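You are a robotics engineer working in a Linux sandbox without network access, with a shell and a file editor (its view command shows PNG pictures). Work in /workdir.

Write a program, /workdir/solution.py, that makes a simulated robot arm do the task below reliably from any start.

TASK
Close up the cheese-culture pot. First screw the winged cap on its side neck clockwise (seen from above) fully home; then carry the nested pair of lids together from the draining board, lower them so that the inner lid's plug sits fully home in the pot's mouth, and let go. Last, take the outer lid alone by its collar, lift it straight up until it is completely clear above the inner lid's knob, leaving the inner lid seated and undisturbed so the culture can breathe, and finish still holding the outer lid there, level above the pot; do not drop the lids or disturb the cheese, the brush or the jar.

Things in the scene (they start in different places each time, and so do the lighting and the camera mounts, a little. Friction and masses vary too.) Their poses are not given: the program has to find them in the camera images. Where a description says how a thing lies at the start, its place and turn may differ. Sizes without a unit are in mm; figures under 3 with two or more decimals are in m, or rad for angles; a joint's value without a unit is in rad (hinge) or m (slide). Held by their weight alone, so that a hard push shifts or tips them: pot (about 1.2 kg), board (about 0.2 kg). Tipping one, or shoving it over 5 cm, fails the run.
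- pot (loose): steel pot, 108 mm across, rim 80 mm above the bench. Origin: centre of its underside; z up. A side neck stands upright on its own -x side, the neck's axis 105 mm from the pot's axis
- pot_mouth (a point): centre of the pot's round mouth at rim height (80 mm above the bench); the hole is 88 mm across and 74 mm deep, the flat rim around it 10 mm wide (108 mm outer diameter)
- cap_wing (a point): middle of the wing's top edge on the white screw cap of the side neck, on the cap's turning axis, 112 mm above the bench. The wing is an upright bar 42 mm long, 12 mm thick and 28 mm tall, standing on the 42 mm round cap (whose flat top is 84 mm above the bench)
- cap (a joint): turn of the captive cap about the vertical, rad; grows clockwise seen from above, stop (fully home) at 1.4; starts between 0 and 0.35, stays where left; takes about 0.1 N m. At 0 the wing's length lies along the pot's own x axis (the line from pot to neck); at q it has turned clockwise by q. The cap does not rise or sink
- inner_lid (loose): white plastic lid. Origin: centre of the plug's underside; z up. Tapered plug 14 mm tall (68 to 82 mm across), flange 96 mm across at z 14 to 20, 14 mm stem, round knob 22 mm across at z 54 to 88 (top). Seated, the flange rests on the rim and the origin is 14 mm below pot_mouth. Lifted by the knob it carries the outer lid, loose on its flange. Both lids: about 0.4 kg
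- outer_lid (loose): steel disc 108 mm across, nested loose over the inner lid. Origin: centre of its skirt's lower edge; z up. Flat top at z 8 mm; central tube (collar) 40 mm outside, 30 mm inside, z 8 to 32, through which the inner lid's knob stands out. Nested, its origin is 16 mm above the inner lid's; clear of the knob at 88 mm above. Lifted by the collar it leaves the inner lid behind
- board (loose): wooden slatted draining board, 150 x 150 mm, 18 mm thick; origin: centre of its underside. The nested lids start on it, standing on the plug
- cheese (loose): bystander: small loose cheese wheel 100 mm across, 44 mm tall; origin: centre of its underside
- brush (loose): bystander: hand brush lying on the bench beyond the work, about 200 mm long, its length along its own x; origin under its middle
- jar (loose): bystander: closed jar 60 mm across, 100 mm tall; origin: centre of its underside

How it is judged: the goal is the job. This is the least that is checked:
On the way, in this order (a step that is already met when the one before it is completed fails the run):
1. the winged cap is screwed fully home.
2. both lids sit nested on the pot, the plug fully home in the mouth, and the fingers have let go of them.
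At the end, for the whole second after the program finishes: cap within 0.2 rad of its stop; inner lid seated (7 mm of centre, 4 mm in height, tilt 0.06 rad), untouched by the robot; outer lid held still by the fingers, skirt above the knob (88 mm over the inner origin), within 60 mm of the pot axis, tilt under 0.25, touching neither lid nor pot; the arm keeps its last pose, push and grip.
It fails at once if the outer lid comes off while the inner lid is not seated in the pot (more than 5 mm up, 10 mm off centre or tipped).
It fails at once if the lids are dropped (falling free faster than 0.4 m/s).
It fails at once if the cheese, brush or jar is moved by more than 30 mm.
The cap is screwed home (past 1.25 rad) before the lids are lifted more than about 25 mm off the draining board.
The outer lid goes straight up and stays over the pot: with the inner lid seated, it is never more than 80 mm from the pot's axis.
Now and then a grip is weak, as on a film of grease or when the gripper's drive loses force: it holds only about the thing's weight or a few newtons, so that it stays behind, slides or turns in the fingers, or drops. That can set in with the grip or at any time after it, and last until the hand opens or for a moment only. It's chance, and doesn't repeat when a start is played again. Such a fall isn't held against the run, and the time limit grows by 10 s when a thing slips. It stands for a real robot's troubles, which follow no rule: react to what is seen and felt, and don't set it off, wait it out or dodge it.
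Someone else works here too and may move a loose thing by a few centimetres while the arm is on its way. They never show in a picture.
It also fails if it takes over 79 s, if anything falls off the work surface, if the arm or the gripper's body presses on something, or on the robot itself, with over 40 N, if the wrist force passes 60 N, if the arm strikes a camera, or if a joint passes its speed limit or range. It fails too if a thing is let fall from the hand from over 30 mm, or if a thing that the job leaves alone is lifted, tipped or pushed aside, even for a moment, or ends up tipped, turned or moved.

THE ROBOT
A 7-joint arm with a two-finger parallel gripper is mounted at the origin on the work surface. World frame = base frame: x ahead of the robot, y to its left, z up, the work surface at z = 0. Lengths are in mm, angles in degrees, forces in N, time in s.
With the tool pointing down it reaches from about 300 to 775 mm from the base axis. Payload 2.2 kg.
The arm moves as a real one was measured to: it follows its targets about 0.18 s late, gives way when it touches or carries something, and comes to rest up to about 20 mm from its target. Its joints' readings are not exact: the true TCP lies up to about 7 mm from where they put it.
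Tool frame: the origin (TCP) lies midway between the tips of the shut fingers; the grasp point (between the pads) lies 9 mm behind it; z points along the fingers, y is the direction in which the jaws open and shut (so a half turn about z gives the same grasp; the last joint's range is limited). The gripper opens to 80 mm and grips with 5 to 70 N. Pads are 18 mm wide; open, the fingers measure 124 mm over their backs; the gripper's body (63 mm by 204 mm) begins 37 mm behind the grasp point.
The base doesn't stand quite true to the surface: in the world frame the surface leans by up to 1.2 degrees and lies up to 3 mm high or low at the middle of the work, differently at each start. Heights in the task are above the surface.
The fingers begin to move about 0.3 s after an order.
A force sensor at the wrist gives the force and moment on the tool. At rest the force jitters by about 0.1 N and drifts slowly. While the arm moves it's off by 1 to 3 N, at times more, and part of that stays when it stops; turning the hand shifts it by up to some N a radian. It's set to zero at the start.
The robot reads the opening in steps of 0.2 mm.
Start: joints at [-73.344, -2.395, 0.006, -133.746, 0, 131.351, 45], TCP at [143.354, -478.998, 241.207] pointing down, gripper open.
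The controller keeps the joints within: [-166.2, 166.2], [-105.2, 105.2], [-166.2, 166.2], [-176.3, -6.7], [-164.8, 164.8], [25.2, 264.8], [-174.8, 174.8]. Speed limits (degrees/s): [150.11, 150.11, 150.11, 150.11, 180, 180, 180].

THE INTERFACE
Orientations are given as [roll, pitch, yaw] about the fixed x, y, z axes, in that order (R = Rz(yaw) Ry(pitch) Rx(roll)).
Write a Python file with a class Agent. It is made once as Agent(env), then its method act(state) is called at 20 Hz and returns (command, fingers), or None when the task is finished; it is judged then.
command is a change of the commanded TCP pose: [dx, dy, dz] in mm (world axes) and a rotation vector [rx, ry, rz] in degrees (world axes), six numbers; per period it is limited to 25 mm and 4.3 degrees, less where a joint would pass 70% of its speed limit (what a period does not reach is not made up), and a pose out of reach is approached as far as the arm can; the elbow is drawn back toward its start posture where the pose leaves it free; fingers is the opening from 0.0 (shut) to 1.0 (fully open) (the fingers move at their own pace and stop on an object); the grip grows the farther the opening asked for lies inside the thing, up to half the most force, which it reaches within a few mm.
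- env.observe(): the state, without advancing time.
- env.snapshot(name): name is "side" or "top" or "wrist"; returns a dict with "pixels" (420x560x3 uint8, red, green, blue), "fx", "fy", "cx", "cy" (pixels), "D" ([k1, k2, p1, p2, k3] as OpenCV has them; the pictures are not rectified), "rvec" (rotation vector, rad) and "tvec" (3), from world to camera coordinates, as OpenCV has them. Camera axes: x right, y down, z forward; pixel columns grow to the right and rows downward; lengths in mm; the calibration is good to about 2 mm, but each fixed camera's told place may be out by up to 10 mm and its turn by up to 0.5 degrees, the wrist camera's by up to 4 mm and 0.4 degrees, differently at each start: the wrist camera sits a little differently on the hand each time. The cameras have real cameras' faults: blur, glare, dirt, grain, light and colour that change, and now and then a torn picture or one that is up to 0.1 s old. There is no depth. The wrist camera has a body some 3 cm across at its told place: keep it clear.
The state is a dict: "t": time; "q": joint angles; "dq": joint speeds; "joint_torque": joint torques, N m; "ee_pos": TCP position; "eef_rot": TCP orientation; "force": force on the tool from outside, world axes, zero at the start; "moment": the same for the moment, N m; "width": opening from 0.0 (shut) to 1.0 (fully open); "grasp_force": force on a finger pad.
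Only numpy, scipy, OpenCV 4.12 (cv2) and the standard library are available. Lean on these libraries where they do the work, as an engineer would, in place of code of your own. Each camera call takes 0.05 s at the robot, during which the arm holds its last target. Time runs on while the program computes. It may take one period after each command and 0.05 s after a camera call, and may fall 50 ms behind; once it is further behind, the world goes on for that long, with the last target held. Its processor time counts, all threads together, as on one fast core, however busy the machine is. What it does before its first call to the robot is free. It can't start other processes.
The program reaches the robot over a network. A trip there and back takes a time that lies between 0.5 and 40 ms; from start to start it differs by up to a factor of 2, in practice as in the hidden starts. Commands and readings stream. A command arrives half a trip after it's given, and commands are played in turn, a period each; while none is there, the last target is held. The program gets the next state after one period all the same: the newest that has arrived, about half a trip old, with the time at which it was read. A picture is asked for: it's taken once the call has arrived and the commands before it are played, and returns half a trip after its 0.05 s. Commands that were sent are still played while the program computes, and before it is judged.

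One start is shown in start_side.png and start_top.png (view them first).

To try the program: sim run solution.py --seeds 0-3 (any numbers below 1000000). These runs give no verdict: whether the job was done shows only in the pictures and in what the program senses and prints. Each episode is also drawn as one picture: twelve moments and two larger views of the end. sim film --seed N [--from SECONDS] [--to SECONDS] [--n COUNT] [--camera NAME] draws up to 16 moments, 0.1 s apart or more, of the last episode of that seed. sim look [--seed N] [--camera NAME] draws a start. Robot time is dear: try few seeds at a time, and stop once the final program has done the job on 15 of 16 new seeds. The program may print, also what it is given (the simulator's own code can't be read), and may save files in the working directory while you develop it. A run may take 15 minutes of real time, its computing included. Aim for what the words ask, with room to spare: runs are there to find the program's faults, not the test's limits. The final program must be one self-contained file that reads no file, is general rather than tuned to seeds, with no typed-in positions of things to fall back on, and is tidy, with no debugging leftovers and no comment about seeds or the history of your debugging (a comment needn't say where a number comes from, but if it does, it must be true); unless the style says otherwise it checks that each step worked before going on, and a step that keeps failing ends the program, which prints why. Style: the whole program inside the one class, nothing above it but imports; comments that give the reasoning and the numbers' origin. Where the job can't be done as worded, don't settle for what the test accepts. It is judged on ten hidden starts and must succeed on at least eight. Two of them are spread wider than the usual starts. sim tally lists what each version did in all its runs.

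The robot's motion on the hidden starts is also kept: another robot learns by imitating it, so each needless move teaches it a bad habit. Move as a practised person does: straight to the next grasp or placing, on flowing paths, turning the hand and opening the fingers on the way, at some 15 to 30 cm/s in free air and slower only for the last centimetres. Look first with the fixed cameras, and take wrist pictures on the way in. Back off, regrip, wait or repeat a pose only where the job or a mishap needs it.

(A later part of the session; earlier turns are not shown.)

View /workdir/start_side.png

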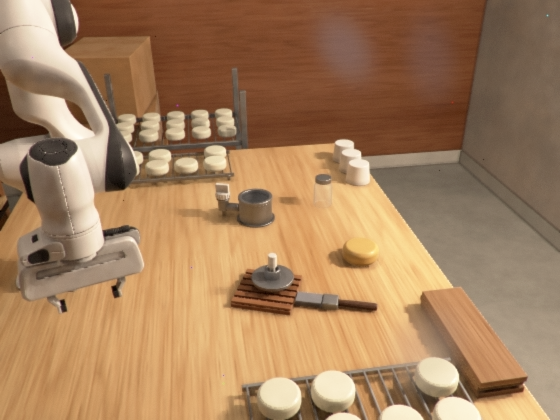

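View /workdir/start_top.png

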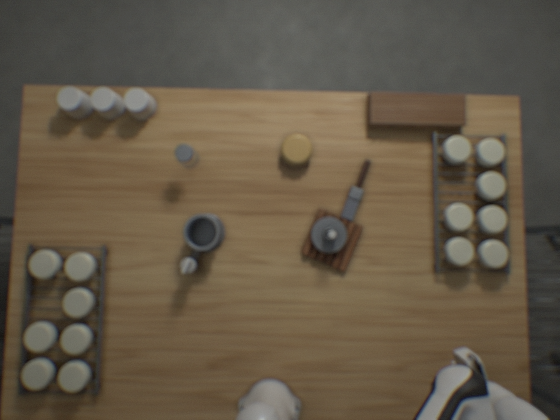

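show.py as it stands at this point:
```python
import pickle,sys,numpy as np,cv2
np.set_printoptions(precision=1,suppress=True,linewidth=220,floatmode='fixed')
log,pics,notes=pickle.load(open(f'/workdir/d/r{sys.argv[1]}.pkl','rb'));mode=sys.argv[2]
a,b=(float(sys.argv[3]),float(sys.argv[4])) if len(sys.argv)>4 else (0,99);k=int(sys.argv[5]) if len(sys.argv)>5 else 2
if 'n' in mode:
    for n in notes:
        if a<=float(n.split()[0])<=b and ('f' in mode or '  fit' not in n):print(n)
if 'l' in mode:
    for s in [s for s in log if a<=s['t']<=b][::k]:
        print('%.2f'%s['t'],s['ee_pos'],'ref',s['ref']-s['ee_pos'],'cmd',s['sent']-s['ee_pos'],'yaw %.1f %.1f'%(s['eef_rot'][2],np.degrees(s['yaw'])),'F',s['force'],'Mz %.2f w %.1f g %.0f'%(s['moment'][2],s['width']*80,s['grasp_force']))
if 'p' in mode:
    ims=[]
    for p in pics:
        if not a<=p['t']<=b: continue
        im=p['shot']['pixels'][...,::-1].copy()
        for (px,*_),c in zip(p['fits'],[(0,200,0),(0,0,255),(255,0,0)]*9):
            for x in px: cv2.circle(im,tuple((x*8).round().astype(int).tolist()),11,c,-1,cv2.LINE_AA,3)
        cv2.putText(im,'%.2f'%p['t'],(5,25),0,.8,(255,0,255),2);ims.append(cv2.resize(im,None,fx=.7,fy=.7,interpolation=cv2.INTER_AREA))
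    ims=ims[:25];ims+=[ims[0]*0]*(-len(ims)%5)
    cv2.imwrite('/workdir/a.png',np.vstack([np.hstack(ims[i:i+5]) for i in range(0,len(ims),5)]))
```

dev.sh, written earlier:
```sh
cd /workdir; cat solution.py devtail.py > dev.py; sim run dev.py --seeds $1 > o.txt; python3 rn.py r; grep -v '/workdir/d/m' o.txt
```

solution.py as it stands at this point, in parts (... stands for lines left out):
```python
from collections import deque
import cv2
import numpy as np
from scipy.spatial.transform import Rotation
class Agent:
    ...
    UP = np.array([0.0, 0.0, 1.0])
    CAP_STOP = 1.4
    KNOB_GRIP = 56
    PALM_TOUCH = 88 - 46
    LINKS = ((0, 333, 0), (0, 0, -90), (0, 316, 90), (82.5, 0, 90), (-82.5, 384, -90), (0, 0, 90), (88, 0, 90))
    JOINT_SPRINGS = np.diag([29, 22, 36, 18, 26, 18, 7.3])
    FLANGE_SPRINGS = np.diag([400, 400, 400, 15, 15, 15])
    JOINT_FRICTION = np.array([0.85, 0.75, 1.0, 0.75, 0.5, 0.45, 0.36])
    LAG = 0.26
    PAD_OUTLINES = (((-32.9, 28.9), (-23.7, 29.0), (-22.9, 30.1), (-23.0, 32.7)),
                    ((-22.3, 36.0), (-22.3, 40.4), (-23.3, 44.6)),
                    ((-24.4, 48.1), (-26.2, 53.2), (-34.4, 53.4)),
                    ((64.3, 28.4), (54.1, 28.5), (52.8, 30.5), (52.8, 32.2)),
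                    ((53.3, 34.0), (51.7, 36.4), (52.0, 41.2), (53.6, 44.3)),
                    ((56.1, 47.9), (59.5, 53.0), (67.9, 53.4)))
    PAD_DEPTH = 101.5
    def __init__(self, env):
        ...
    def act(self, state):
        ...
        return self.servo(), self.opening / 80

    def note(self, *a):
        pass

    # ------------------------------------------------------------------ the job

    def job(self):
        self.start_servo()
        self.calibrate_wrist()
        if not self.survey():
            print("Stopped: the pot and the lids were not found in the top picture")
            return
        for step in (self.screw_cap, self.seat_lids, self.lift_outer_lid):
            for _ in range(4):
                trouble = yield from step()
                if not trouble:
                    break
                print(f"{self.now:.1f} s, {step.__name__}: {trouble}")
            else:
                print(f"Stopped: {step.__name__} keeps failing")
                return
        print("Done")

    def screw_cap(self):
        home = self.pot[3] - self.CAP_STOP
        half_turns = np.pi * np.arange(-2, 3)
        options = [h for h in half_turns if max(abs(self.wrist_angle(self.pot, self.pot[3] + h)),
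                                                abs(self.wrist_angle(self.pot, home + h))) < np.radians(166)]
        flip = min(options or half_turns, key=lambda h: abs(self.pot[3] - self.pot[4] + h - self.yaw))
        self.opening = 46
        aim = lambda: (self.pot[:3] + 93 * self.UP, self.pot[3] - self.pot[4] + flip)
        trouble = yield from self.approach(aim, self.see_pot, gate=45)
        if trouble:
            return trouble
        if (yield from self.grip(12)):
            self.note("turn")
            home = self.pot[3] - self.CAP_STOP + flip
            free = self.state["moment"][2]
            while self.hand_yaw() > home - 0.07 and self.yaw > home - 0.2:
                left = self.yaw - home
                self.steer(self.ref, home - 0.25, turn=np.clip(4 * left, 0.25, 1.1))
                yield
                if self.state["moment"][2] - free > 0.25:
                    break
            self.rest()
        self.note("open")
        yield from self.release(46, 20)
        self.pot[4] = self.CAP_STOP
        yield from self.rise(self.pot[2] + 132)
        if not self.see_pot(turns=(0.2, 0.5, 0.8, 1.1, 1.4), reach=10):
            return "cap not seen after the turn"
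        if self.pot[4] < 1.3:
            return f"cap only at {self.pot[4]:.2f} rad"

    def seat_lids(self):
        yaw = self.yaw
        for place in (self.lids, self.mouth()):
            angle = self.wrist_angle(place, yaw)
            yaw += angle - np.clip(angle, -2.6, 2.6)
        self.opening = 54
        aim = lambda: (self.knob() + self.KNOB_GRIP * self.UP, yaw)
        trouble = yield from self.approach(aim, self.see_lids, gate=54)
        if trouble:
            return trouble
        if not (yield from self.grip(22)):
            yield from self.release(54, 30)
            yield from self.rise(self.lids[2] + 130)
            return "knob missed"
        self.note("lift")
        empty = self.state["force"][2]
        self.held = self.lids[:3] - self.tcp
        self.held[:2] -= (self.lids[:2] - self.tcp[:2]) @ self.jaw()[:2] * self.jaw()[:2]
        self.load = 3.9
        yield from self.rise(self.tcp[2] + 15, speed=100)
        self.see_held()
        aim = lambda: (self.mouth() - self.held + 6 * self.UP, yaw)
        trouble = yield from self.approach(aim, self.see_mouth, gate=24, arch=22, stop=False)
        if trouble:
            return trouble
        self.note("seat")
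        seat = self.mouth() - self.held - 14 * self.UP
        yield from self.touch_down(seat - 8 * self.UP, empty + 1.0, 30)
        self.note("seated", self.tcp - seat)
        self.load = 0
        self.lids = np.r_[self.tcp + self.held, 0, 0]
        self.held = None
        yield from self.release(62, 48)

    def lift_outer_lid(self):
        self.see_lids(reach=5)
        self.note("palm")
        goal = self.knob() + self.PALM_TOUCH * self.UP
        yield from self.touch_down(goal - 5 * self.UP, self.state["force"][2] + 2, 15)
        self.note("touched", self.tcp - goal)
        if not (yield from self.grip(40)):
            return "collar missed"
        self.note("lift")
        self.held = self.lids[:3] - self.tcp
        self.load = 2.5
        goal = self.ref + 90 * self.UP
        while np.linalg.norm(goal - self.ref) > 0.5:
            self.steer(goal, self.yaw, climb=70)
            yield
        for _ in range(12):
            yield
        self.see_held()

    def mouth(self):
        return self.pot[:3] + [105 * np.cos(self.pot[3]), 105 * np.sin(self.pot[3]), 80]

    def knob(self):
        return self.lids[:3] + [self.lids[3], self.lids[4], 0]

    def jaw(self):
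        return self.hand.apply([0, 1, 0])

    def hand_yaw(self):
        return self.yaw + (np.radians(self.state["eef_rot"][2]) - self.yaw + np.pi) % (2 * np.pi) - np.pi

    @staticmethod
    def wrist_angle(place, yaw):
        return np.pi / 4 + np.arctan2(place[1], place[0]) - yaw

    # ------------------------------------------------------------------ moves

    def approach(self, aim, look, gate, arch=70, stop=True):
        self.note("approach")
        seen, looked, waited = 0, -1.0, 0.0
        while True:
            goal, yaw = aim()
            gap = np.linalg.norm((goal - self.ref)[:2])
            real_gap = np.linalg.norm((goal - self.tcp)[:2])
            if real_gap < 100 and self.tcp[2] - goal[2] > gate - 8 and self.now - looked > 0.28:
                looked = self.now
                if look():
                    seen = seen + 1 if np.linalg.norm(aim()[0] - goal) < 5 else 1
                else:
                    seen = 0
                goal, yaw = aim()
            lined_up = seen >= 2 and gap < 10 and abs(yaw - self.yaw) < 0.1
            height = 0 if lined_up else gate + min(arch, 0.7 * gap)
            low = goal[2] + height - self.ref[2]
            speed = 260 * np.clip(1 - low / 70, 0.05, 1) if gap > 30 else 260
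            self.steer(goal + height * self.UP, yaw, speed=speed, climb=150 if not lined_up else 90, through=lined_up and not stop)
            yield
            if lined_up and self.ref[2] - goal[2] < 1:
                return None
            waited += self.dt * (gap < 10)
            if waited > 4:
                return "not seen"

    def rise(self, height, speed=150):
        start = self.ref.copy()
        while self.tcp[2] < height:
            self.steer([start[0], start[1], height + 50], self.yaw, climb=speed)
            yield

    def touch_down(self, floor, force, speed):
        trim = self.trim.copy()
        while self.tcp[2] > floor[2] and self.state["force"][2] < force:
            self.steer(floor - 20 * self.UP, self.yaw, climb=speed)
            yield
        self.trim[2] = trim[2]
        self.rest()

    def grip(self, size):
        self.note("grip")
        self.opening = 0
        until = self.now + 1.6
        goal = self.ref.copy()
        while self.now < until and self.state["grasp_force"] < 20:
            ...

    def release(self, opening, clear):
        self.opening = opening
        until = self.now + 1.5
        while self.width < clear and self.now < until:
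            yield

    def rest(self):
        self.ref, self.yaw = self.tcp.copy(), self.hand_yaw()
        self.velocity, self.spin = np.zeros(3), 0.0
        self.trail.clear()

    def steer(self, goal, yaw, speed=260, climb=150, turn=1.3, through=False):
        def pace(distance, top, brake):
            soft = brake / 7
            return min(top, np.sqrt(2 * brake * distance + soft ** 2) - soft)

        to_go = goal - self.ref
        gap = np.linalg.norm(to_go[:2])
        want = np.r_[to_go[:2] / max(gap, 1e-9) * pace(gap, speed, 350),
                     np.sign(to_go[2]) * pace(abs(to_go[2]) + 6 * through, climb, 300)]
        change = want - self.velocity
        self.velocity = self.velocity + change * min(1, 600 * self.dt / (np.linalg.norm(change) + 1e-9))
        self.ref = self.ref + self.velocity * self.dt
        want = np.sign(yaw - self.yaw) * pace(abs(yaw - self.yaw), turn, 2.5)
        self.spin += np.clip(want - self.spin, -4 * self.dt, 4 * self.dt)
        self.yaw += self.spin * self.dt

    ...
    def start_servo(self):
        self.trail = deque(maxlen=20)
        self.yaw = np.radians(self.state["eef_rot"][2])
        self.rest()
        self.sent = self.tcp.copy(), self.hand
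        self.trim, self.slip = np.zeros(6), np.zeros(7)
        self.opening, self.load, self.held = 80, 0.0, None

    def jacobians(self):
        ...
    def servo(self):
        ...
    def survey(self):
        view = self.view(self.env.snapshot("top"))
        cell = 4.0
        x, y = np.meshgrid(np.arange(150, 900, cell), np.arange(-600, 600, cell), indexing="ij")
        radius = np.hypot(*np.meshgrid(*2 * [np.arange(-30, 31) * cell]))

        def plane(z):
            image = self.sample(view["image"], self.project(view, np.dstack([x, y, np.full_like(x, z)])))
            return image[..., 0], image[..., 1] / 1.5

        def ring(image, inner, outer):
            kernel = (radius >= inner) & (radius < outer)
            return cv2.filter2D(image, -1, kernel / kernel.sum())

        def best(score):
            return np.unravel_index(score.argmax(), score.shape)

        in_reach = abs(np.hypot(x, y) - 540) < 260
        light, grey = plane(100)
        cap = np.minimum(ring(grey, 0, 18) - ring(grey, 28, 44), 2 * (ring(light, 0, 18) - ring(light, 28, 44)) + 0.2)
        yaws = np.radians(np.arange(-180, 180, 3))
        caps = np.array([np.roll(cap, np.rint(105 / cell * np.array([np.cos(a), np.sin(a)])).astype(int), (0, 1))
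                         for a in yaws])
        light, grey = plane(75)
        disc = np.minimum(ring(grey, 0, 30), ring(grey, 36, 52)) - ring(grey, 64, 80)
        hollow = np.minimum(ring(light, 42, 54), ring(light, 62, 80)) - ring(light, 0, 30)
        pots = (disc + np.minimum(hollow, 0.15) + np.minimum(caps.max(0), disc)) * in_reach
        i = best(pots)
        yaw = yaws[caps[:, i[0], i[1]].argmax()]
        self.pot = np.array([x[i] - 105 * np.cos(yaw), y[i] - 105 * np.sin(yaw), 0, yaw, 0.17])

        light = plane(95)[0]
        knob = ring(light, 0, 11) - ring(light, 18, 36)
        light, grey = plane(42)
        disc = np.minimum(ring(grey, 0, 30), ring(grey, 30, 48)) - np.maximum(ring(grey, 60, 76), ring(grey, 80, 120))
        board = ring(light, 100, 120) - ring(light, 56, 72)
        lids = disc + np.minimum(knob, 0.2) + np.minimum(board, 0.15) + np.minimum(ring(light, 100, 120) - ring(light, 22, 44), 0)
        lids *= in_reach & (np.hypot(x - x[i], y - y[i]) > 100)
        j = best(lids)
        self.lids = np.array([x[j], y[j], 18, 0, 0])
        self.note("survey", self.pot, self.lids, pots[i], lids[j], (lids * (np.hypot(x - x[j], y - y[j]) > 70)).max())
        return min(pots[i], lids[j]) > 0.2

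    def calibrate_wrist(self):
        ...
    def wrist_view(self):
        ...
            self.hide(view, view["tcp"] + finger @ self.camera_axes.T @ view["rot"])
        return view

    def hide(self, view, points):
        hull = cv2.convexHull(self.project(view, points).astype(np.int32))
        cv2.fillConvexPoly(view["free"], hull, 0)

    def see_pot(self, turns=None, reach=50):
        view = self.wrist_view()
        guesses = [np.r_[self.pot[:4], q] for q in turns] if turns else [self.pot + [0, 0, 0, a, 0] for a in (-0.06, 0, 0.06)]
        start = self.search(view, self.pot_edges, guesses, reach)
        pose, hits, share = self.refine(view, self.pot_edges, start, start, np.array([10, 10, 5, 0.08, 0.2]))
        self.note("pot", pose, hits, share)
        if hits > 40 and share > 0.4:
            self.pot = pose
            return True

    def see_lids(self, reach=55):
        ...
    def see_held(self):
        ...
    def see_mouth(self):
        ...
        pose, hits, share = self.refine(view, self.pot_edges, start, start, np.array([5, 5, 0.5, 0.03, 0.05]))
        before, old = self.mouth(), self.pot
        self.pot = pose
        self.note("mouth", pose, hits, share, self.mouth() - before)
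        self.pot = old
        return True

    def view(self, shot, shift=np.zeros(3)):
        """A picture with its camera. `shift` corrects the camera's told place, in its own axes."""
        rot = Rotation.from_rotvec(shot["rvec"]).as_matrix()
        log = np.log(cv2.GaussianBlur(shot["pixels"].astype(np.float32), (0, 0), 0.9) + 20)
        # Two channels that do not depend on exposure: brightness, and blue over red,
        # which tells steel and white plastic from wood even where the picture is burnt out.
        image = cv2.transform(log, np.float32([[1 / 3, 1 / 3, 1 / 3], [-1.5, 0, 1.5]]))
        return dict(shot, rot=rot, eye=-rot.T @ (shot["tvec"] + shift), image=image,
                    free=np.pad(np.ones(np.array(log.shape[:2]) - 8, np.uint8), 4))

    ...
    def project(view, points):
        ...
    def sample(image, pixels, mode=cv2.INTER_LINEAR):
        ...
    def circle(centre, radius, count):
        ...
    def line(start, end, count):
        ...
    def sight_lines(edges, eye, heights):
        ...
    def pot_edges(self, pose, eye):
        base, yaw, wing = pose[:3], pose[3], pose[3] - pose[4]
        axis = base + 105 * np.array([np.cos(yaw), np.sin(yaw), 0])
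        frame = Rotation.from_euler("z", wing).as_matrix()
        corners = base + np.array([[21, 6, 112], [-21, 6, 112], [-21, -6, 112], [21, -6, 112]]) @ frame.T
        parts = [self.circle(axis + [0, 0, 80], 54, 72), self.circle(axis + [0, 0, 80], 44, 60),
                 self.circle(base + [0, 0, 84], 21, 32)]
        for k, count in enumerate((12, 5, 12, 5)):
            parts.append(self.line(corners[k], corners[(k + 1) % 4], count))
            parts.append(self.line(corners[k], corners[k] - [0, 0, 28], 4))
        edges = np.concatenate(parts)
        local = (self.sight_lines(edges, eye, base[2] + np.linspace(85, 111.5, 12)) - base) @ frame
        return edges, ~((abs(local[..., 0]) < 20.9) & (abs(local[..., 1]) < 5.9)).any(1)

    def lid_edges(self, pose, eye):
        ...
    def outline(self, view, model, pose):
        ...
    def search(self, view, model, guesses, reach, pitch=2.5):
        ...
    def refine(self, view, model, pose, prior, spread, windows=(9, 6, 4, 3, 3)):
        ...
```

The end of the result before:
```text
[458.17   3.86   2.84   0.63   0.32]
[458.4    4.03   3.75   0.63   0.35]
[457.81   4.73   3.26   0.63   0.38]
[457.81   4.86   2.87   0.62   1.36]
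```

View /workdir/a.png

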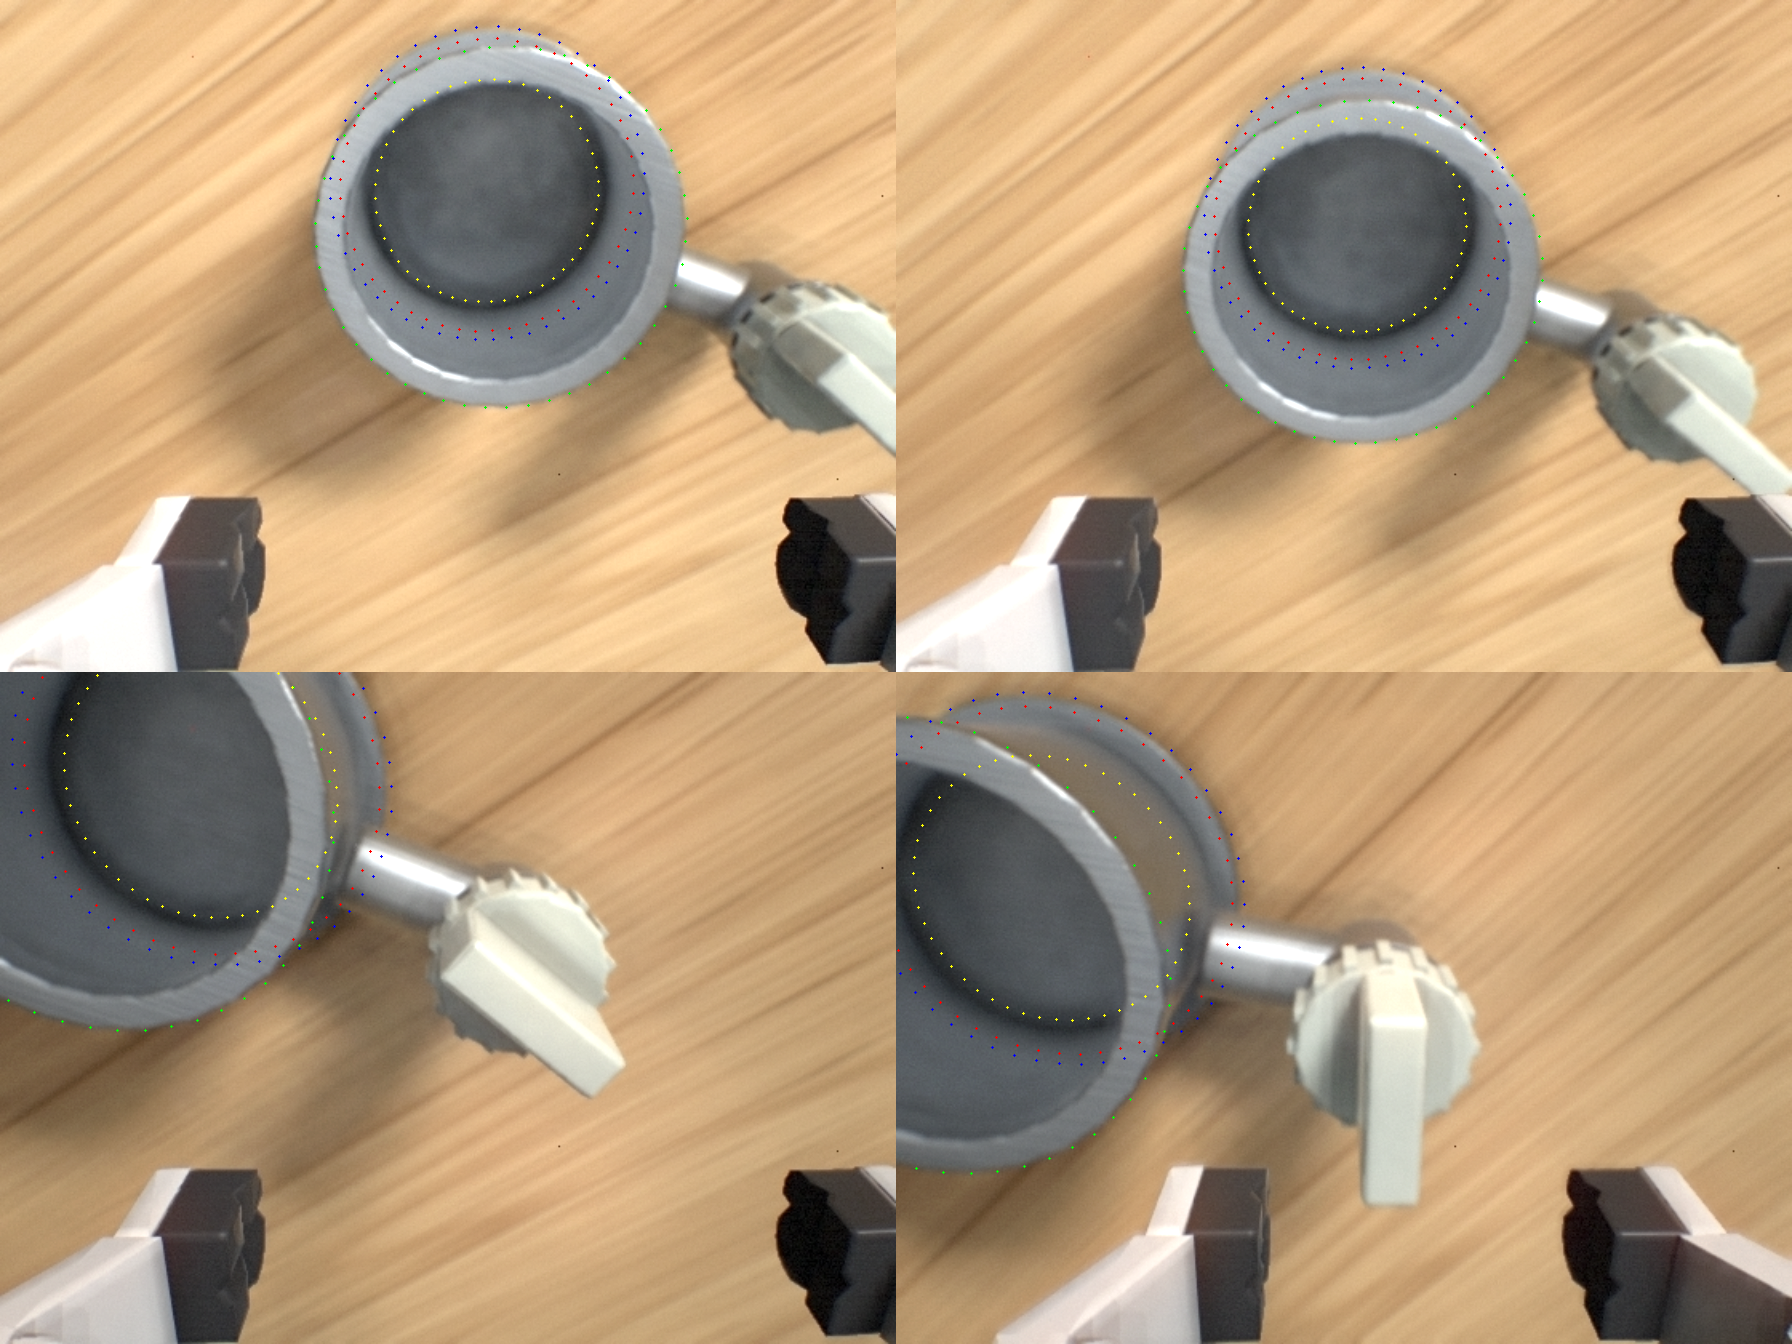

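```bash
cd /workdir; cat > edit1.py <<'E'
s=open('solution.py').read()
def between(a,b,new):
    global s
    i=s.index(a);j=s.index(b,i);s=s[:i]+new+s[j:]
between("    def job(self):","    def mouth(self):",'''    def job(self):
        self.start_servo()
        self.calibrate_wrist()
        self.pot, self.lids = self.survey()
        if self.pot is None or self.lids is None:
            print("Stopped: the top camera does not show both the pot and the lids")
            return
        for step in (self.screw_cap, self.seat_lids, self.lift_outer_lid):
            for _ in range(4):
                trouble = yield from step()
                if not trouble:
                    break
                print(f"{self.now:.1f} s, {step.__name__}: {trouble}")
            else:
                print(f"Stopped: {step.__name__} keeps failing: {trouble}")
                return
        print("Done")

    def screw_cap(self):
        wing, home = self.pot[3] - self.pot[4], self.pot[3] - self.CAP_STOP
        strain = lambda flip: max(abs(self.wrist_angle(self.pot, yaw + flip)) for yaw in (wing, home))
        flip = min(np.pi * np.arange(-2, 3),
                   key=lambda f: 100 * max(0, strain(f) - np.radians(166)) + abs(wing + f - self.yaw))
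        self.opening = 46
        aim = lambda: (self.pot[:3] + 93 * self.UP, self.pot[3] - self.pot[4] + flip)
        trouble = yield from self.approach(aim, self.see_pot, gate=45)
        if trouble:
            yield from self.find_pot()
            return trouble
        if (yield from self.grip(12, *aim())):
            yield from self.turn_home(self.pot[3] - self.CAP_STOP + flip)
        self.note("open")
        yield from self.release(46, 15)
        self.pot[4] = self.hand_yaw() * -1 + self.pot[3] + flip
        yield from self.rise(self.pot[2] + 128)
        for _ in range(3):
            self.sightings.clear()
            if self.see_pot(reach=15, turns=np.r_[self.pot[4], np.linspace(0, self.CAP_STOP, 6)]) and self.pot[4] > 1.3:
                return None
            yield from self.rise(self.tcp[2] + 8)
        return f"the cap is not seen to be home ({self.pot[4]:.2f} rad)"

    def turn_home(self, home):
        self.note("turn")
        place, moments, until = self.ref.copy(), [], self.now + 4
        while self.hand_yaw() > home - 0.09 and self.now < until:
            self.steer(place, home - 0.3, turn=np.clip(4 * (self.yaw - home), 0.3, 1.1))
            yield
            moments.append(self.state["moment"][2])
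            if len(moments) > 8 and moments[-1] - np.median(moments[4:]) > (0.1 if self.hand_yaw() < home + 0.12 else 0.4):
                break
        self.note("stop", np.degrees(self.hand_yaw() - home), np.median(moments), moments[-1])
        self.rest()

    def seat_lids(self):
        yaw = self.yaw
        for place in (self.lids, self.mouth()):
            angle = self.wrist_angle(place, yaw)
            yaw += angle - np.clip(angle, -2.6, 2.6)
        if self.held is None:
            if self.lids_seated():
                return None
            trouble = yield from self.pick_lids(yaw)
            if trouble:
                return trouble
        aim = lambda: (self.mouth() - 14 * self.UP - self.held, yaw)
        trouble = yield from self.approach(aim, self.see_mouth, gate=40, arch=20, short=18)
        if not trouble:
            self.note("seat")
            yield from self.touch_down(aim()[0] - 6 * self.UP, self.hanging + self.load + 0.5, 28)
            self.see_held()
            self.lids = np.r_[self.tcp + self.held, 0, 0]
            self.note("seated", self.tcp - aim()[0])
            if self.holding() and self.lids_seated():
                yield from self.release(62, 46)
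                return None if self.see_lids(reach=10) and self.lids_seated() else "the lids are not seen seated"
            trouble = "the plug did not go home"
        if self.holding():
            yield from self.find_pot()
            return trouble
        yield from self.lose_lids()
        return "the lids slipped out of the fingers"

    def pick_lids(self, yaw):
        self.opening = 54
        aim = lambda: (self.knob() + self.KNOB_GRIP * self.UP, yaw)
        trouble = yield from self.approach(aim, self.see_lids, gate=54)
        if not trouble and not (yield from self.grip(22, *aim())):
            trouble = "the fingers missed the knob"
        if trouble:
            yield from self.lose_lids()
            return trouble
        self.note("lift")
        empty, start = self.state["force"][2], self.tcp.copy()
        self.take(3.9)
        yield from self.rise(start[2] + 10, speed=90)
        self.see_held()
        self.hanging = empty - self.load
        self.note("lifted", self.state["force"][2] - empty, self.lids[2] - start[2] - self.held[2])
        if self.holding() and self.held[2] > self.lids[2] - start[2] - 5:
            return None
        yield from self.touch_down(start, empty + 1, 50)
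        yield from self.release(54, 40)
        return "the knob slides in the fingers"

    def lift_outer_lid(self):
        self.opening = 62
        if np.linalg.norm(self.tcp - self.knob() - self.KNOB_GRIP * self.UP) > 18:
            aim = lambda: (self.knob() + self.KNOB_GRIP * self.UP, self.yaw)
            trouble = yield from self.approach(aim, self.see_lids, gate=54)
            if trouble:
                yield from self.lose_lids()
                return trouble
        if not self.lids_seated():
            return "the lids do not sit in the pot's mouth"
        self.note("palm")
        goal = self.knob() + self.PALM_TOUCH * self.UP
        yield from self.touch_down(goal - 4 * self.UP, self.state["force"][2] + 1.5, 14)
        self.note("touched", self.tcp - goal)
        if not (yield from self.grip(39, np.r_[goal[:2], self.tcp[2] + 0.4], self.yaw)):
            yield from self.release(62, 50)
            self.see_lids(reach=10)
            return "the fingers missed the collar"
        self.note("lift")
        start = self.tcp.copy()
        self.take(2.2)
        goal = np.r_[(self.knob() - self.held)[:2], start[2] + 90]
        still = 0.0
        while self.holding() and still < 0.2:
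            self.steer(goal, self.yaw, climb=75)
            yield
            still += self.dt * (self.tcp[2] > goal[2] - 3)
        if self.holding():
            self.see_held()
        if self.holding() and self.tcp[2] + self.held[2] > self.lids[2] + 72 + 8:
            return None
        yield from self.release(62, 50)
        self.rest()
        return "the collar slipped out of the fingers"

    def lids_seated(self):
        off = self.knob() - self.mouth() + 14 * self.UP
        return np.hypot(off[0], off[1]) < 9 and abs(off[2]) < 6

    def lose_lids(self):
        if self.held is not None:
            self.lids[:2] = (self.tcp + self.held)[:2]
        yield from self.release(62, 40)
        heights = self.pot[2] + np.array([-6, 4, 14, 24, 66])
        if not (yield from self.look_out(self.lids, lambda: self.see_lids(110, heights))):
            lids = (yield from self.survey_again())[1]
            self.lids = self.lids if lids is None else lids

    def find_pot(self):
        look = self.see_pot if self.held is None else self.see_mouth
        if not (yield from self.look_out((self.pot[:3] + self.mouth()) / 2, lambda: look(100))):
            pot = (yield from self.survey_again())[0]
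            self.pot = self.pot if pot is None else np.r_[pot[:2], self.pot[2], pot[3], self.pot[4]]

''')
between("    def approach(self","    def rest(self):",'''    def approach(self, aim, look, gate, arch=70, short=7):
        self.note("approach")
        self.sightings.clear()
        confirmed, looked, waited, calm = False, -1.0, 0.0, self.state["force"]
        while self.held is None or self.holding():
            goal, yaw = aim()
            real_gap = np.linalg.norm((goal - self.tcp)[:2])
            if real_gap < 90 and self.now - looked > 0.26 and (self.tcp[2] - goal[2] > gate - 8 or not confirmed):
                looked = self.now
                if look():
                    confirmed = real_gap < 45 and np.linalg.norm(aim()[0] - goal) < 6
                goal, yaw = aim()
            gap = np.linalg.norm((goal - self.ref)[:2])
            lined_up = confirmed and gap < 9 and abs(yaw - self.yaw) < 0.12
            height = 0 if lined_up else gate + min(arch, 0.7 * gap)
            too_low = goal[2] + height - self.ref[2]
            self.steer(goal + height * self.UP, yaw, speed=260 * np.clip(1 - too_low / 70, 0.05, 1),
                       climb=90 if lined_up else 150)
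            yield
            if np.linalg.norm(self.state["force"] - calm) > 12:
                self.rest()
                return "bumped into something"
            if lined_up and self.ref[2] - goal[2] < short:
                return None
            waited += self.dt * (gap < 9 and not confirmed)
            if waited > 1.5:
                return "not seen where it was expected"
        return "lost on the way"

    def travel(self, goal, yaw):
        until = self.now + 6
        while np.linalg.norm(goal - self.tcp) > 6 and self.now < until:
            self.steer(goal, yaw, speed=260 * np.clip(1 - (goal[2] - self.ref[2]) / 70, 0.05, 1))
            yield

    def look_out(self, place, look):
        self.note("look out")
        yield from self.travel(np.r_[place[:2] - 20 * self.hand.apply([1, 0, 0])[:2], 270], self.yaw)
        self.sightings.clear()
        return look() or look()

    def survey_again(self):
        yield from self.travel(*self.parked)
        return self.survey()

    def rise(self, height, speed=150):
        goal, until = np.r_[self.ref[:2], height + 45], self.now + 2
        while self.tcp[2] < height and self.now < until:
            self.steer(goal, self.yaw, climb=speed)
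            yield

    def touch_down(self, floor, force, speed):
        trim, until = self.trim[2], self.now + 5
        while self.tcp[2] > floor[2] and self.state["force"][2] < force and self.now < until:
            self.steer(floor - 20 * self.UP, self.yaw, climb=speed)
            yield
        self.trim[2] = trim
        self.rest()

    def grip(self, size, place, yaw):
        self.note("grip")
        self.size, self.opening = size, size - 8
        until = self.now + 1.3
        while self.now < until and self.state["grasp_force"] < 20:
            self.steer(place, yaw, climb=90)
            yield
        self.note("gripped", self.width, self.state["grasp_force"], self.tcp - place)
        return self.holding()

    def holding(self):
        return abs(self.width - self.size) < 5

    def take(self, weight):
        jaw = self.hand.apply([0, 1, 0])
        offset = self.lids[:3] - self.tcp
        self.held, self.load = offset - (offset @ jaw) * jaw, weight

    def release(self, opening, clear):
        self.opening, self.held, self.load = opening, None, 0.0
        until, place = self.now + 1.5, self.ref.copy()
        while self.width < clear and self.now < until:
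            self.steer(place, self.yaw)
            yield

''')
between("    def jaw(self):","    def hand_yaw","")
s=s.replace(", turn=1.3, through=False",", turn=1.3").replace(" + 6 * through","")
s=s.replace("        self.sent = self.tcp.copy(), self.hand\n","        self.sent = self.tcp.copy(), self.hand\n        self.parked = self.tcp.copy(), self.yaw\n        self.sightings = deque(maxlen=3)\n")
s=s.replace("self.pot = np.array([x[i]","pot = np.array([x[i]").replace("        self.lids = np.array([x[j], y[j], 18, 0, 0])\n","")
s=s.replace('self.note("survey", self.pot, self.lids, pots','self.note("survey", pot, x[j], y[j], pots')
s=s.replace("        return min(pots[i], lids[j]) > 0.2","        return pot if pots[i] > 0.2 else None, np.array([x[j], y[j], 18, 0, 0]) if lids[j] > 0.2 else None")
between("    def see_pot(self","    def view(self",'''    def agree(self, pose):
        if self.sightings and np.linalg.norm((pose - self.sightings[-1])[:2]) > 8:
            self.sightings.clear()
        self.sightings.append(pose)
        return np.median(self.sightings, axis=0)

    def see_pot(self, reach=55, turns=None):
        view = self.wrist_view()
        guesses = ([self.pot + [0, 0, 0, a, a] for a in (0, -0.07, 0.07)] if turns is None
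                   else [np.r_[self.pot[:4], q] for q in turns])
        start = self.search(view, self.pot_edges, guesses, reach)
        prior = np.r_[start[:2], self.pot[2:4], start[4] + self.pot[3] - start[3]]
        pose, hits, share = self.refine(view, self.pot_edges, start, prior, np.array([10, 10, 6, 0.08, 0.2]))
        self.note("pot", pose, hits, share)
        if hits < 40 or share < 0.42:
            return False
        self.pot = self.agree(pose)
        return True

    def see_lids(self, reach=60, heights=None):
        view = self.wrist_view()
        heights = self.lids[2] + np.array([0, -7, 7]) if heights is None else heights
        start = self.search(view, self.lid_edges, [np.r_[self.lids[:2], z, 0, 0] for z in heights], reach)
        pose, hits, share = self.refine(view, self.lid_edges, start, start, np.array([10, 10, 6, 1.5, 1.5]))
        self.note("lids", pose, hits, share)
        if hits < 40 or share < 0.45:
            return False
        self.lids = self.agree(pose)
        return True

    def see_held(self):
        view = self.wrist_view()
        guess = np.r_[view["tcp"] + self.held, 0, 0]
        start = self.search(view, self.lid_edges, [guess - [0, 0, z, 0, 0] for z in (0, 5, 10, 15, 20)], 5)
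        pose, hits, share = self.refine(view, self.lid_edges, start, start, np.array([4, 4, 4, 1, 1]))
        self.note("held", pose[:3] - view["tcp"], pose[3:], hits, share)
        if hits > 25 and share > 0.35:
            self.held = pose[:3] - view["tcp"]
        centre = view["tcp"] + self.held
        self.hide(view, np.concatenate([self.circle(centre + z * self.UP, 56, 32)[:, 0] for z in (16, 24)]))
        return view

    def see_mouth(self, reach=55):
        view = self.see_held()
        pose, hits, share = self.refine(view, self.pot_edges, self.pot, self.pot, np.array([2, 2, 0.5, 0.015, 0.03]))
        self.note("mouth", pose - self.pot, hits, share)
        if hits >= 14 and share > 0.5:
            self.pot = (self.pot + pose) / 2
            return True
        start = self.search(view, self.pot_edges, [self.pot + [0, 0, 0, a, 0] for a in (0, -0.1, 0.1)], reach)
        pose, hits, share = self.refine(view, self.pot_edges, start, start, np.array([5, 5, 0.5, 0.05, 0.03]))
        self.note("mouth wide", pose - self.pot, hits, share)
        if hits < 30 or share < 0.55:
            return False
        self.pot = pose
        return True

''')
s=s.replace('''parts = [self.circle(axis + [0, 0, 80], 54, 72), self.circle(axis + [0, 0, 80], 44, 60),
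''','''parts = [self.circle(axis + [0, 0, 80], 53.5, 72), self.circle(axis + [0, 0, 80], 44, 60), self.circle(axis + [0, 0, 4], 61, 72),
''')
s=s.replace('''        return edges, ~((abs(local[..., 0]) < 20.9) & (abs(local[..., 1]) < 5.9)).any(1)
''','''        behind_wing = ((abs(local[..., 0]) < 20.9) & (abs(local[..., 1]) < 5.9)).any(1)
        local = self.sight_lines(edges, eye, base[2] + np.linspace(10, 79.5, 6)) - axis
        behind_pot = (np.hypot(local[..., 0], local[..., 1]) < 54.5).any(1)
        return edges, ~(behind_wing | behind_pot)
''')
open('solution.py','w').write(s)
E
python3 edit1.py; bash dev.sh 0-5; for i in 0 2 3 4 5; do echo == $i; python3 show.py $i n; done
```

```text
seed 0: ran (20.85 s, 0.05 s of it while the program computed)
  peaks (forces smoothed over 0.04 s; joint_speed as a share of its limit): {'wrist_N': 4.79, 'joint_speed': 0.33}
  printed:
    Done
seed 1: ran (19.8 s, 0.07 s of it while the program computed)
  peaks (forces smoothed over 0.04 s; joint_speed as a share of its limit): {'wrist_N': 4.33, 'joint_speed': 0.34}
  printed:
    Done
seed 2: ran (20.95 s, 0.08 s of it while the program computed)
  peaks (forces smoothed over 0.04 s; joint_speed as a share of its limit): {'wrist_N': 4.61, 'joint_speed': 0.32}; upsets: ['pot was moved 19 mm at 2.8 s']
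  printed:
    Done
seed 3: ran (20.47 s, 0.07 s of it while the program computed)
  peaks (forces smoothed over 0.04 s; joint_speed as a share of its limit): {'wrist_N': 6.57, 'joint_speed': 0.33}; upsets: ['pot was moved 25 mm at 2.6 s']
  printed:
    Done
seed 4: ran (20.46 s)
  peaks (forces smoothed over 0.04 s; joint_speed as a share of its limit): {'wrist_N': 7.39, 'joint_speed': 0.33}
  printed:
    Done
seed 5: ran (21.33 s)
  peaks (forces smoothed over 0.04 s; joint_speed as a share of its limit): {'wrist_N': 4.66, 'joint_speed': 0.44}
  printed:
    Done
seed 0 drawn, picture: /workdir/pics/film_27_0.png
seed 1 drawn, picture: /workdir/pics/film_27_1.png
seed 2 drawn, picture: /workdir/pics/film_27_2.png
seed 3 drawn, picture: /workdir/pics/film_27_3.png
seed 4 drawn, picture: /workdir/pics/film_27_4.png
seed 5 drawn, picture: /workdir/pics/film_27_5.png
6 run
== 0
0.00 calib [ 1.27  1.31 -0.41] 99 0.92
0.00 survey [ 472.4  -113.92    0.     -0.68    0.17] 606.00 340.00 0.8302821 0.7063744 0.45659345
0.00 approach
2.08 pot [ 472.19 -124.      3.47   -0.65    0.24] 88 0.65
2.38 pot [ 472.36 -124.05    4.29   -0.67    0.29] 68 0.50
2.65 pot [ 472.49 -123.41    4.63   -0.68    0.22] 66 0.57
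2.92 pot [ 472.44 -123.06    5.11   -0.68    0.21] 74 0.62
3.23 grip
3.98 gripped 11.73 34.91 [ 0.85 -1.57 -1.11]
3.98 turn
5.83 stop -2.72 0.11 0.25
5.83 open
6.83 pot [ 472.65 -124.56    3.84   -0.7     1.46] 100 0.56
6.83 approach
8.80 lids [600.62 336.4   27.01  -1.31  -0.53] 66 0.66
9.11 lids [601.96 341.28  24.79  -1.22  -0.8 ] 72 0.54
9.38 lids [600.97 338.84  26.92  -1.1   -0.91] 97 0.70
9.64 lids [599.72 337.03  28.98  -0.89  -1.47] 98 0.72
10.06 grip
10.76 gripped 21.19 34.93 [-0.16  0.44  1.13]
10.76 lift
11.21 held [  0.89  -0.72 -55.22] [-0.  0.] 40 0.57
11.21 lifted -4.99 -1.91
11.21 approach
13.47 held [  0.81   0.57 -55.31] [-0.14  0.42] 40 0.60
13.47 mouth [-0.97 -1.24 -0.01 -0.01 -0.  ] 51 0.69
13.74 held [  1.01   0.37 -55.1 ] [-0.15  0.54] 41 0.59
13.74 mouth [-0.2  -1.1   0.02 -0.01 -0.  ] 36 0.59
14.01 held [  1.16  -0.45 -55.3 ] [ 0. -0.] 42 0.61
14.01 mouth [-0.34 -0.04  0.04 -0.    0.  ] 48 0.69
14.28 held [  0.91  -0.42 -55.18] [-0.13  0.38] 49 0.70
14.28 mouth [-0.2   0.79  0.05  0.    0.  ] 32 0.68
14.44 seat
15.19 held [  1.05  -0.42 -55.49] [ 0.   -0.03] 42 0.60
15.19 seated [1.55 1.15 0.54]
15.91 lids [ 553.13 -192.73   70.32   -1.72    1.38] 63 0.64
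15.91 palm
17.18 touched [ 0.46  0.12 -0.46]
17.18 grip
17.77 gripped 38.88 35.12 [ 0.7  -0.18 -0.44]
17.77 lift
19.48 held [  0.38  -0.73 -41.41] [0.21 0.13] 47 0.66
== 2
0.00 calib [0.24 2.03 0.8 ] 95 0.89
0.00 survey [ 561.94 -150.81    0.     -0.58    0.17] 570.00 212.00 0.9010147 0.8205321 0.49516785
0.00 approach
2.30 pot [ 560.88 -163.65    0.56   -0.57    0.03] 61 0.57
2.57 pot [ 560.64 -162.9     0.48   -0.57    0.04] 68 0.57
2.83 pot [ 576.99 -171.37    0.52   -0.59    0.03] 53 0.53
3.10 pot [ 576.7  -171.07    0.45   -0.59   -0.01] 55 0.50
3.41 pot [ 576.53 -170.96    0.58   -0.58   -0.  ] 71 0.62
3.72 grip
4.42 gripped 11.73 35.14 [ 1.47 -0.31 -1.31]
4.42 turn
6.37 stop -0.68 0.11 0.34
6.37 open
7.37 pot [ 578.03 -169.25   -0.34   -0.6     1.39] 102 0.56
7.37 approach
8.93 lids [564.14 205.32  28.27   0.45   0.64] 82 0.65
9.20 lids [563.75 206.74  23.31  -0.25  -0.41] 90 0.67
9.47 lids [563.5  206.98  22.22  -0.65  -1.13] 104 0.74
9.78 lids [563.3  207.03  23.36  -0.77  -1.2 ] 101 0.74
10.23 grip
10.93 gripped 21.19 34.91 [ 0.3  -1.1   1.55]
10.93 lift
11.38 held [  0.14   3.82 -57.36] [-0.16 -0.13] 47 0.70
11.38 lifted -4.80 -0.19
11.38 approach
13.35 held [  0.19   4.3  -57.66] [-0.2  -0.16] 51 0.77
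13.35 mouth [-0.07 -0.44  0.14 -0.02  0.02] 39 0.52
13.62 held [  0.21   3.7  -57.83] [-0.39  0.32] 49 0.72
13.62 mouth [-0.01 -1.19  0.39 -0.01  0.01] 45 0.61
13.88 held [  0.3    3.5  -58.03] [-0.03  0.39] 48 0.71
13.88 mouth [-0.62 -0.47  0.05  0.    0.  ] 73 0.74
14.15 held [  0.21   3.21 -57.85] [-0.16  0.6 ] 50 0.74
14.15 mouth [ 0.4   1.55  0.09 -0.    0.  ] 56 0.85
14.31 seat
15.11 held [ -0.06   3.84 -58.07] [-0.12  0.52] 41 0.60
15.11 seated [1.49 1.9  0.21]
15.82 lids [ 664.42 -228.52   65.4    -0.95    1.22] 64 0.68
15.82 palm
17.28 touched [0.91 0.87 1.31]
17.28 grip
17.88 gripped 38.06 35.01 [ 0.95  0.59 -0.42]
17.88 lift
19.58 held [  0.17  -2.5  -42.26] [-0.18  0.06] 47 0.67
== 3
0.00 calib [ 0.14 -0.62 -1.43] 114 0.97
0.00 survey [473.58  85.02   0.     0.1    0.17] 558.00 -264.00 0.8050933 0.77334654 0.418747
0.00 approach
2.74 pot [468.24 112.3   -0.92   0.08   0.15] 51 0.66
3.01 pot [468.3  112.88  -0.3    0.12   0.21] 70 0.62
3.27 pot [467.57 113.77  -1.41   0.12   0.22] 80 0.62
3.54 pot [467.06 115.19  -5.29   0.11   0.21] 80 0.67
4.05 grip
4.75 gripped 11.73 35.05 [ 1.13 -0.82  0.3 ]
4.75 turn
6.50 stop -0.75 0.12 0.28
6.50 open
7.50 pot [468.06 117.09   0.49   0.1    1.39] 99 0.58
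7.50 approach
9.12 lids [ 565.02 -258.9    15.27    1.06    1.46] 60 0.70
9.38 lids [ 564.78 -259.44   18.78   -1.48    0.02] 92 0.74
9.69 lids [ 564.37 -258.8    18.2    -1.54   -0.29] 104 0.74
9.96 lids [ 564.04 -258.24   17.75   -1.86   -0.02] 88 0.65
10.37 grip
11.07 gripped 21.19 34.93 [0.61 0.42 0.9 ]
11.07 lift
11.52 held [  0.93   1.26 -57.95] [-0.02  0.02] 32 0.46
11.52 lifted -3.69 1.05
11.52 approach
13.28 held [  0.72   1.2  -57.72] [-0.11  0.4 ] 48 0.69
13.28 mouth [ 0.83 -1.08 -0.07 -0.01  0.  ] 18 0.95
13.55 held [  0.87   1.54 -57.1 ] [0.08 0.17] 43 0.63
13.55 mouth [ 1.27 -0.79 -0.08  0.   -0.  ] 18 0.75
13.86 held [  0.68   2.38 -57.65] [ 0.08 -0.12] 38 0.57
13.86 mouth [ 2.53  0.18 -0.02  0.01 -0.  ] 48 0.68
14.12 held [  0.56   2.94 -58.61] [0.05 0.13] 44 0.66
14.12 mouth [ 1.41 -0.18 -0.03  0.01 -0.01] 37 0.57
14.29 seat
14.69 held [  0.64   2.86 -58.1 ] [ 0.06 -0.2 ] 44 0.66
14.69 seated [-0.89 -1.57  1.41]
15.40 lids [572.86 126.52  63.56  -0.04  -1.36] 47 0.46
15.40 palm
16.82 touched [-0.18  0.43  3.69]
16.82 grip
17.42 gripped 38.88 35.00 [ 0.17  0.19 -0.43]
17.42 lift
19.12 held [  0.93  -0.3  -42.09] [0.4  0.32] 37 0.51
== 4
0.00 calib [ 0.02 -2.54  2.62] 112 0.93
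0.00 survey [ 505.05 -178.28    0.     -0.63    0.17] 678.00 176.00 0.8721014 0.77754164 0.4633496
0.00 approach
1.98 pot [ 517.64 -189.24    2.46   -0.63    0.05] 57 0.61
2.24 pot [ 518.49 -190.85    8.68   -0.59    0.05] 56 0.58
2.55 pot [ 517.49 -190.9     8.07   -0.59    0.05] 62 0.53
2.86 pot [ 517.28 -190.4     7.73   -0.6     0.04] 80 0.71
3.17 grip
3.88 gripped 11.73 35.17 [-0.67 -1.08 -0.83]
3.88 turn
5.78 stop -0.47 0.11 0.36
5.78 open
6.78 pot [ 519.44 -189.91    7.66   -0.61    1.41] 128 0.71
6.78 approach
8.44 lids [691.55 179.9   22.85   0.     0.  ] 53 0.67
8.75 lids [690.99 180.38  23.38   0.1   -0.  ] 86 0.71
9.02 lids [693.05 182.3   20.63  -0.09   0.42] 104 0.75
9.28 lids [690.31 180.45  23.34  -0.22   0.1 ] 95 0.68
9.79 grip
10.49 gripped 21.19 35.00 [ 0.03 -0.04  1.53]
10.49 lift
10.94 held [  0.21   0.85 -56.39] [-0.66  1.08] 36 0.54
10.94 lifted -6.30 -1.14
10.94 approach
12.91 held [  0.27   1.86 -57.3 ] [-0.65  0.92] 50 0.75
12.91 mouth [-0.78 -1.    0.03 -0.01  0.  ] 48 0.69
13.18 held [  0.32   1.85 -57.25] [-0.63  0.98] 47 0.70
13.18 mouth [-0.08 -1.02  0.43 -0.01  0.  ] 55 0.69
13.44 held [  0.45   1.39 -56.86] [-0.59  1.1 ] 39 0.58
13.44 mouth [ 0.26  0.41  0.09 -0.01 -0.  ] 83 0.82
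13.75 held [  0.12   1.85 -57.17] [-0.58  0.85] 44 0.66
13.75 mouth [ 0.03  0.81 -0.   -0.01 -0.  ] 52 0.76
13.92 seat
14.97 held [ -0.69   2.35 -53.84] [-0.08  0.43] 35 0.54
14.97 seated [ 0.38  0.9  -0.71]
15.68 lids [ 603.59 -251.23   72.89   -0.17    2.33] 59 0.60
15.68 palm
16.74 touched [0.54 0.76 0.71]
16.74 grip
17.34 gripped 38.67 35.03 [ 0.75  0.69 -0.37]
17.34 lift
19.09 held [ -0.14  -3.74 -41.75] [0.89 0.21] 60 0.77
== 5
0.00 calib [ 0.88 -4.09  0.78] 99 0.84
0.00 survey [348.58 235.18   0.    -0.26   0.17] 570.00 -80.00 0.7788789 0.72169983 0.48774943
0.00 approach
3.02 pot [348.53 244.85   2.42  -0.29   0.02] 81 0.54
3.28 pot [348.25 249.14   2.17  -0.27  -0.01] 99 0.57
3.55 pot [344.58 244.69   9.9   -0.31  -0.02] 95 0.61
3.82 pot [346.51 245.41   6.42  -0.3   -0.  ] 95 0.67
4.23 grip
4.98 gripped 11.73 34.66 [ 0.39  0.18 -1.29]
4.98 turn
7.08 stop -3.25 0.16 0.31
7.08 open
8.08 pot [348.16 243.9    6.91  -0.36   1.4 ] 62 0.48
8.08 approach
9.69 lids [581.72 -86.65  17.71  -1.54   0.57] 75 0.69
9.96 lids [583.36 -87.55  18.33  -0.44  -0.43] 94 0.70
10.22 lids [582.78 -87.44  16.88  -1.1    0.2 ] 95 0.67
10.53 lids [579.06 -83.2   20.42  -0.59   0.54] 109 0.78
11.05 grip
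11.75 gripped 21.19 35.02 [1.89 0.54 1.18]
11.75 lift
12.20 held [  1.15   1.74 -55.26] [-0.37  0.25] 54 0.78
12.20 lifted -1.88 -1.93
12.20 approach
13.72 held [  0.93   1.53 -55.6 ] [-0.17 -0.26] 52 0.75
13.72 mouth [ 1.38  0.54 -0.17  0.01  0.  ] 19 0.46
13.72 mouth wide [ 5.54 10.3  -0.14 -0.09  0.  ] 20 0.49
13.98 held [  0.66   2.89 -62.71] [ 0.86 -1.31] 57 0.72
13.98 mouth [ 2.14  1.65 -0.15 -0.01 -0.  ] 40 0.68
14.25 held [  0.79   2.94 -62.81] [ 0.1  -0.57] 57 0.71
14.25 mouth [ 1.58  1.04 -0.29 -0.02 -0.02] 80 0.68
14.52 held [  1.21   1.91 -63.31] [-0.23 -0.24] 62 0.78
14.52 mouth [ 1.16  0.17 -0.2  -0.01  0.01] 60 0.61
14.68 seat
15.13 held [  0.71   2.09 -63.02] [ 0.48 -0.14] 65 0.81
15.13 seated [-3.25 -0.81  0.08]
15.85 lids [447.36 206.46  72.9   -1.16  -0.74] 64 0.57
15.85 palm
17.66 touched [-0.34 -0.41 -1.37]
17.66 grip
18.26 gripped 38.67 35.17 [ 0.11  0.32 -0.25]
18.26 lift
19.96 held [  0.92   1.12 -41.07] [-0.31 -0.07] 44 0.62
```

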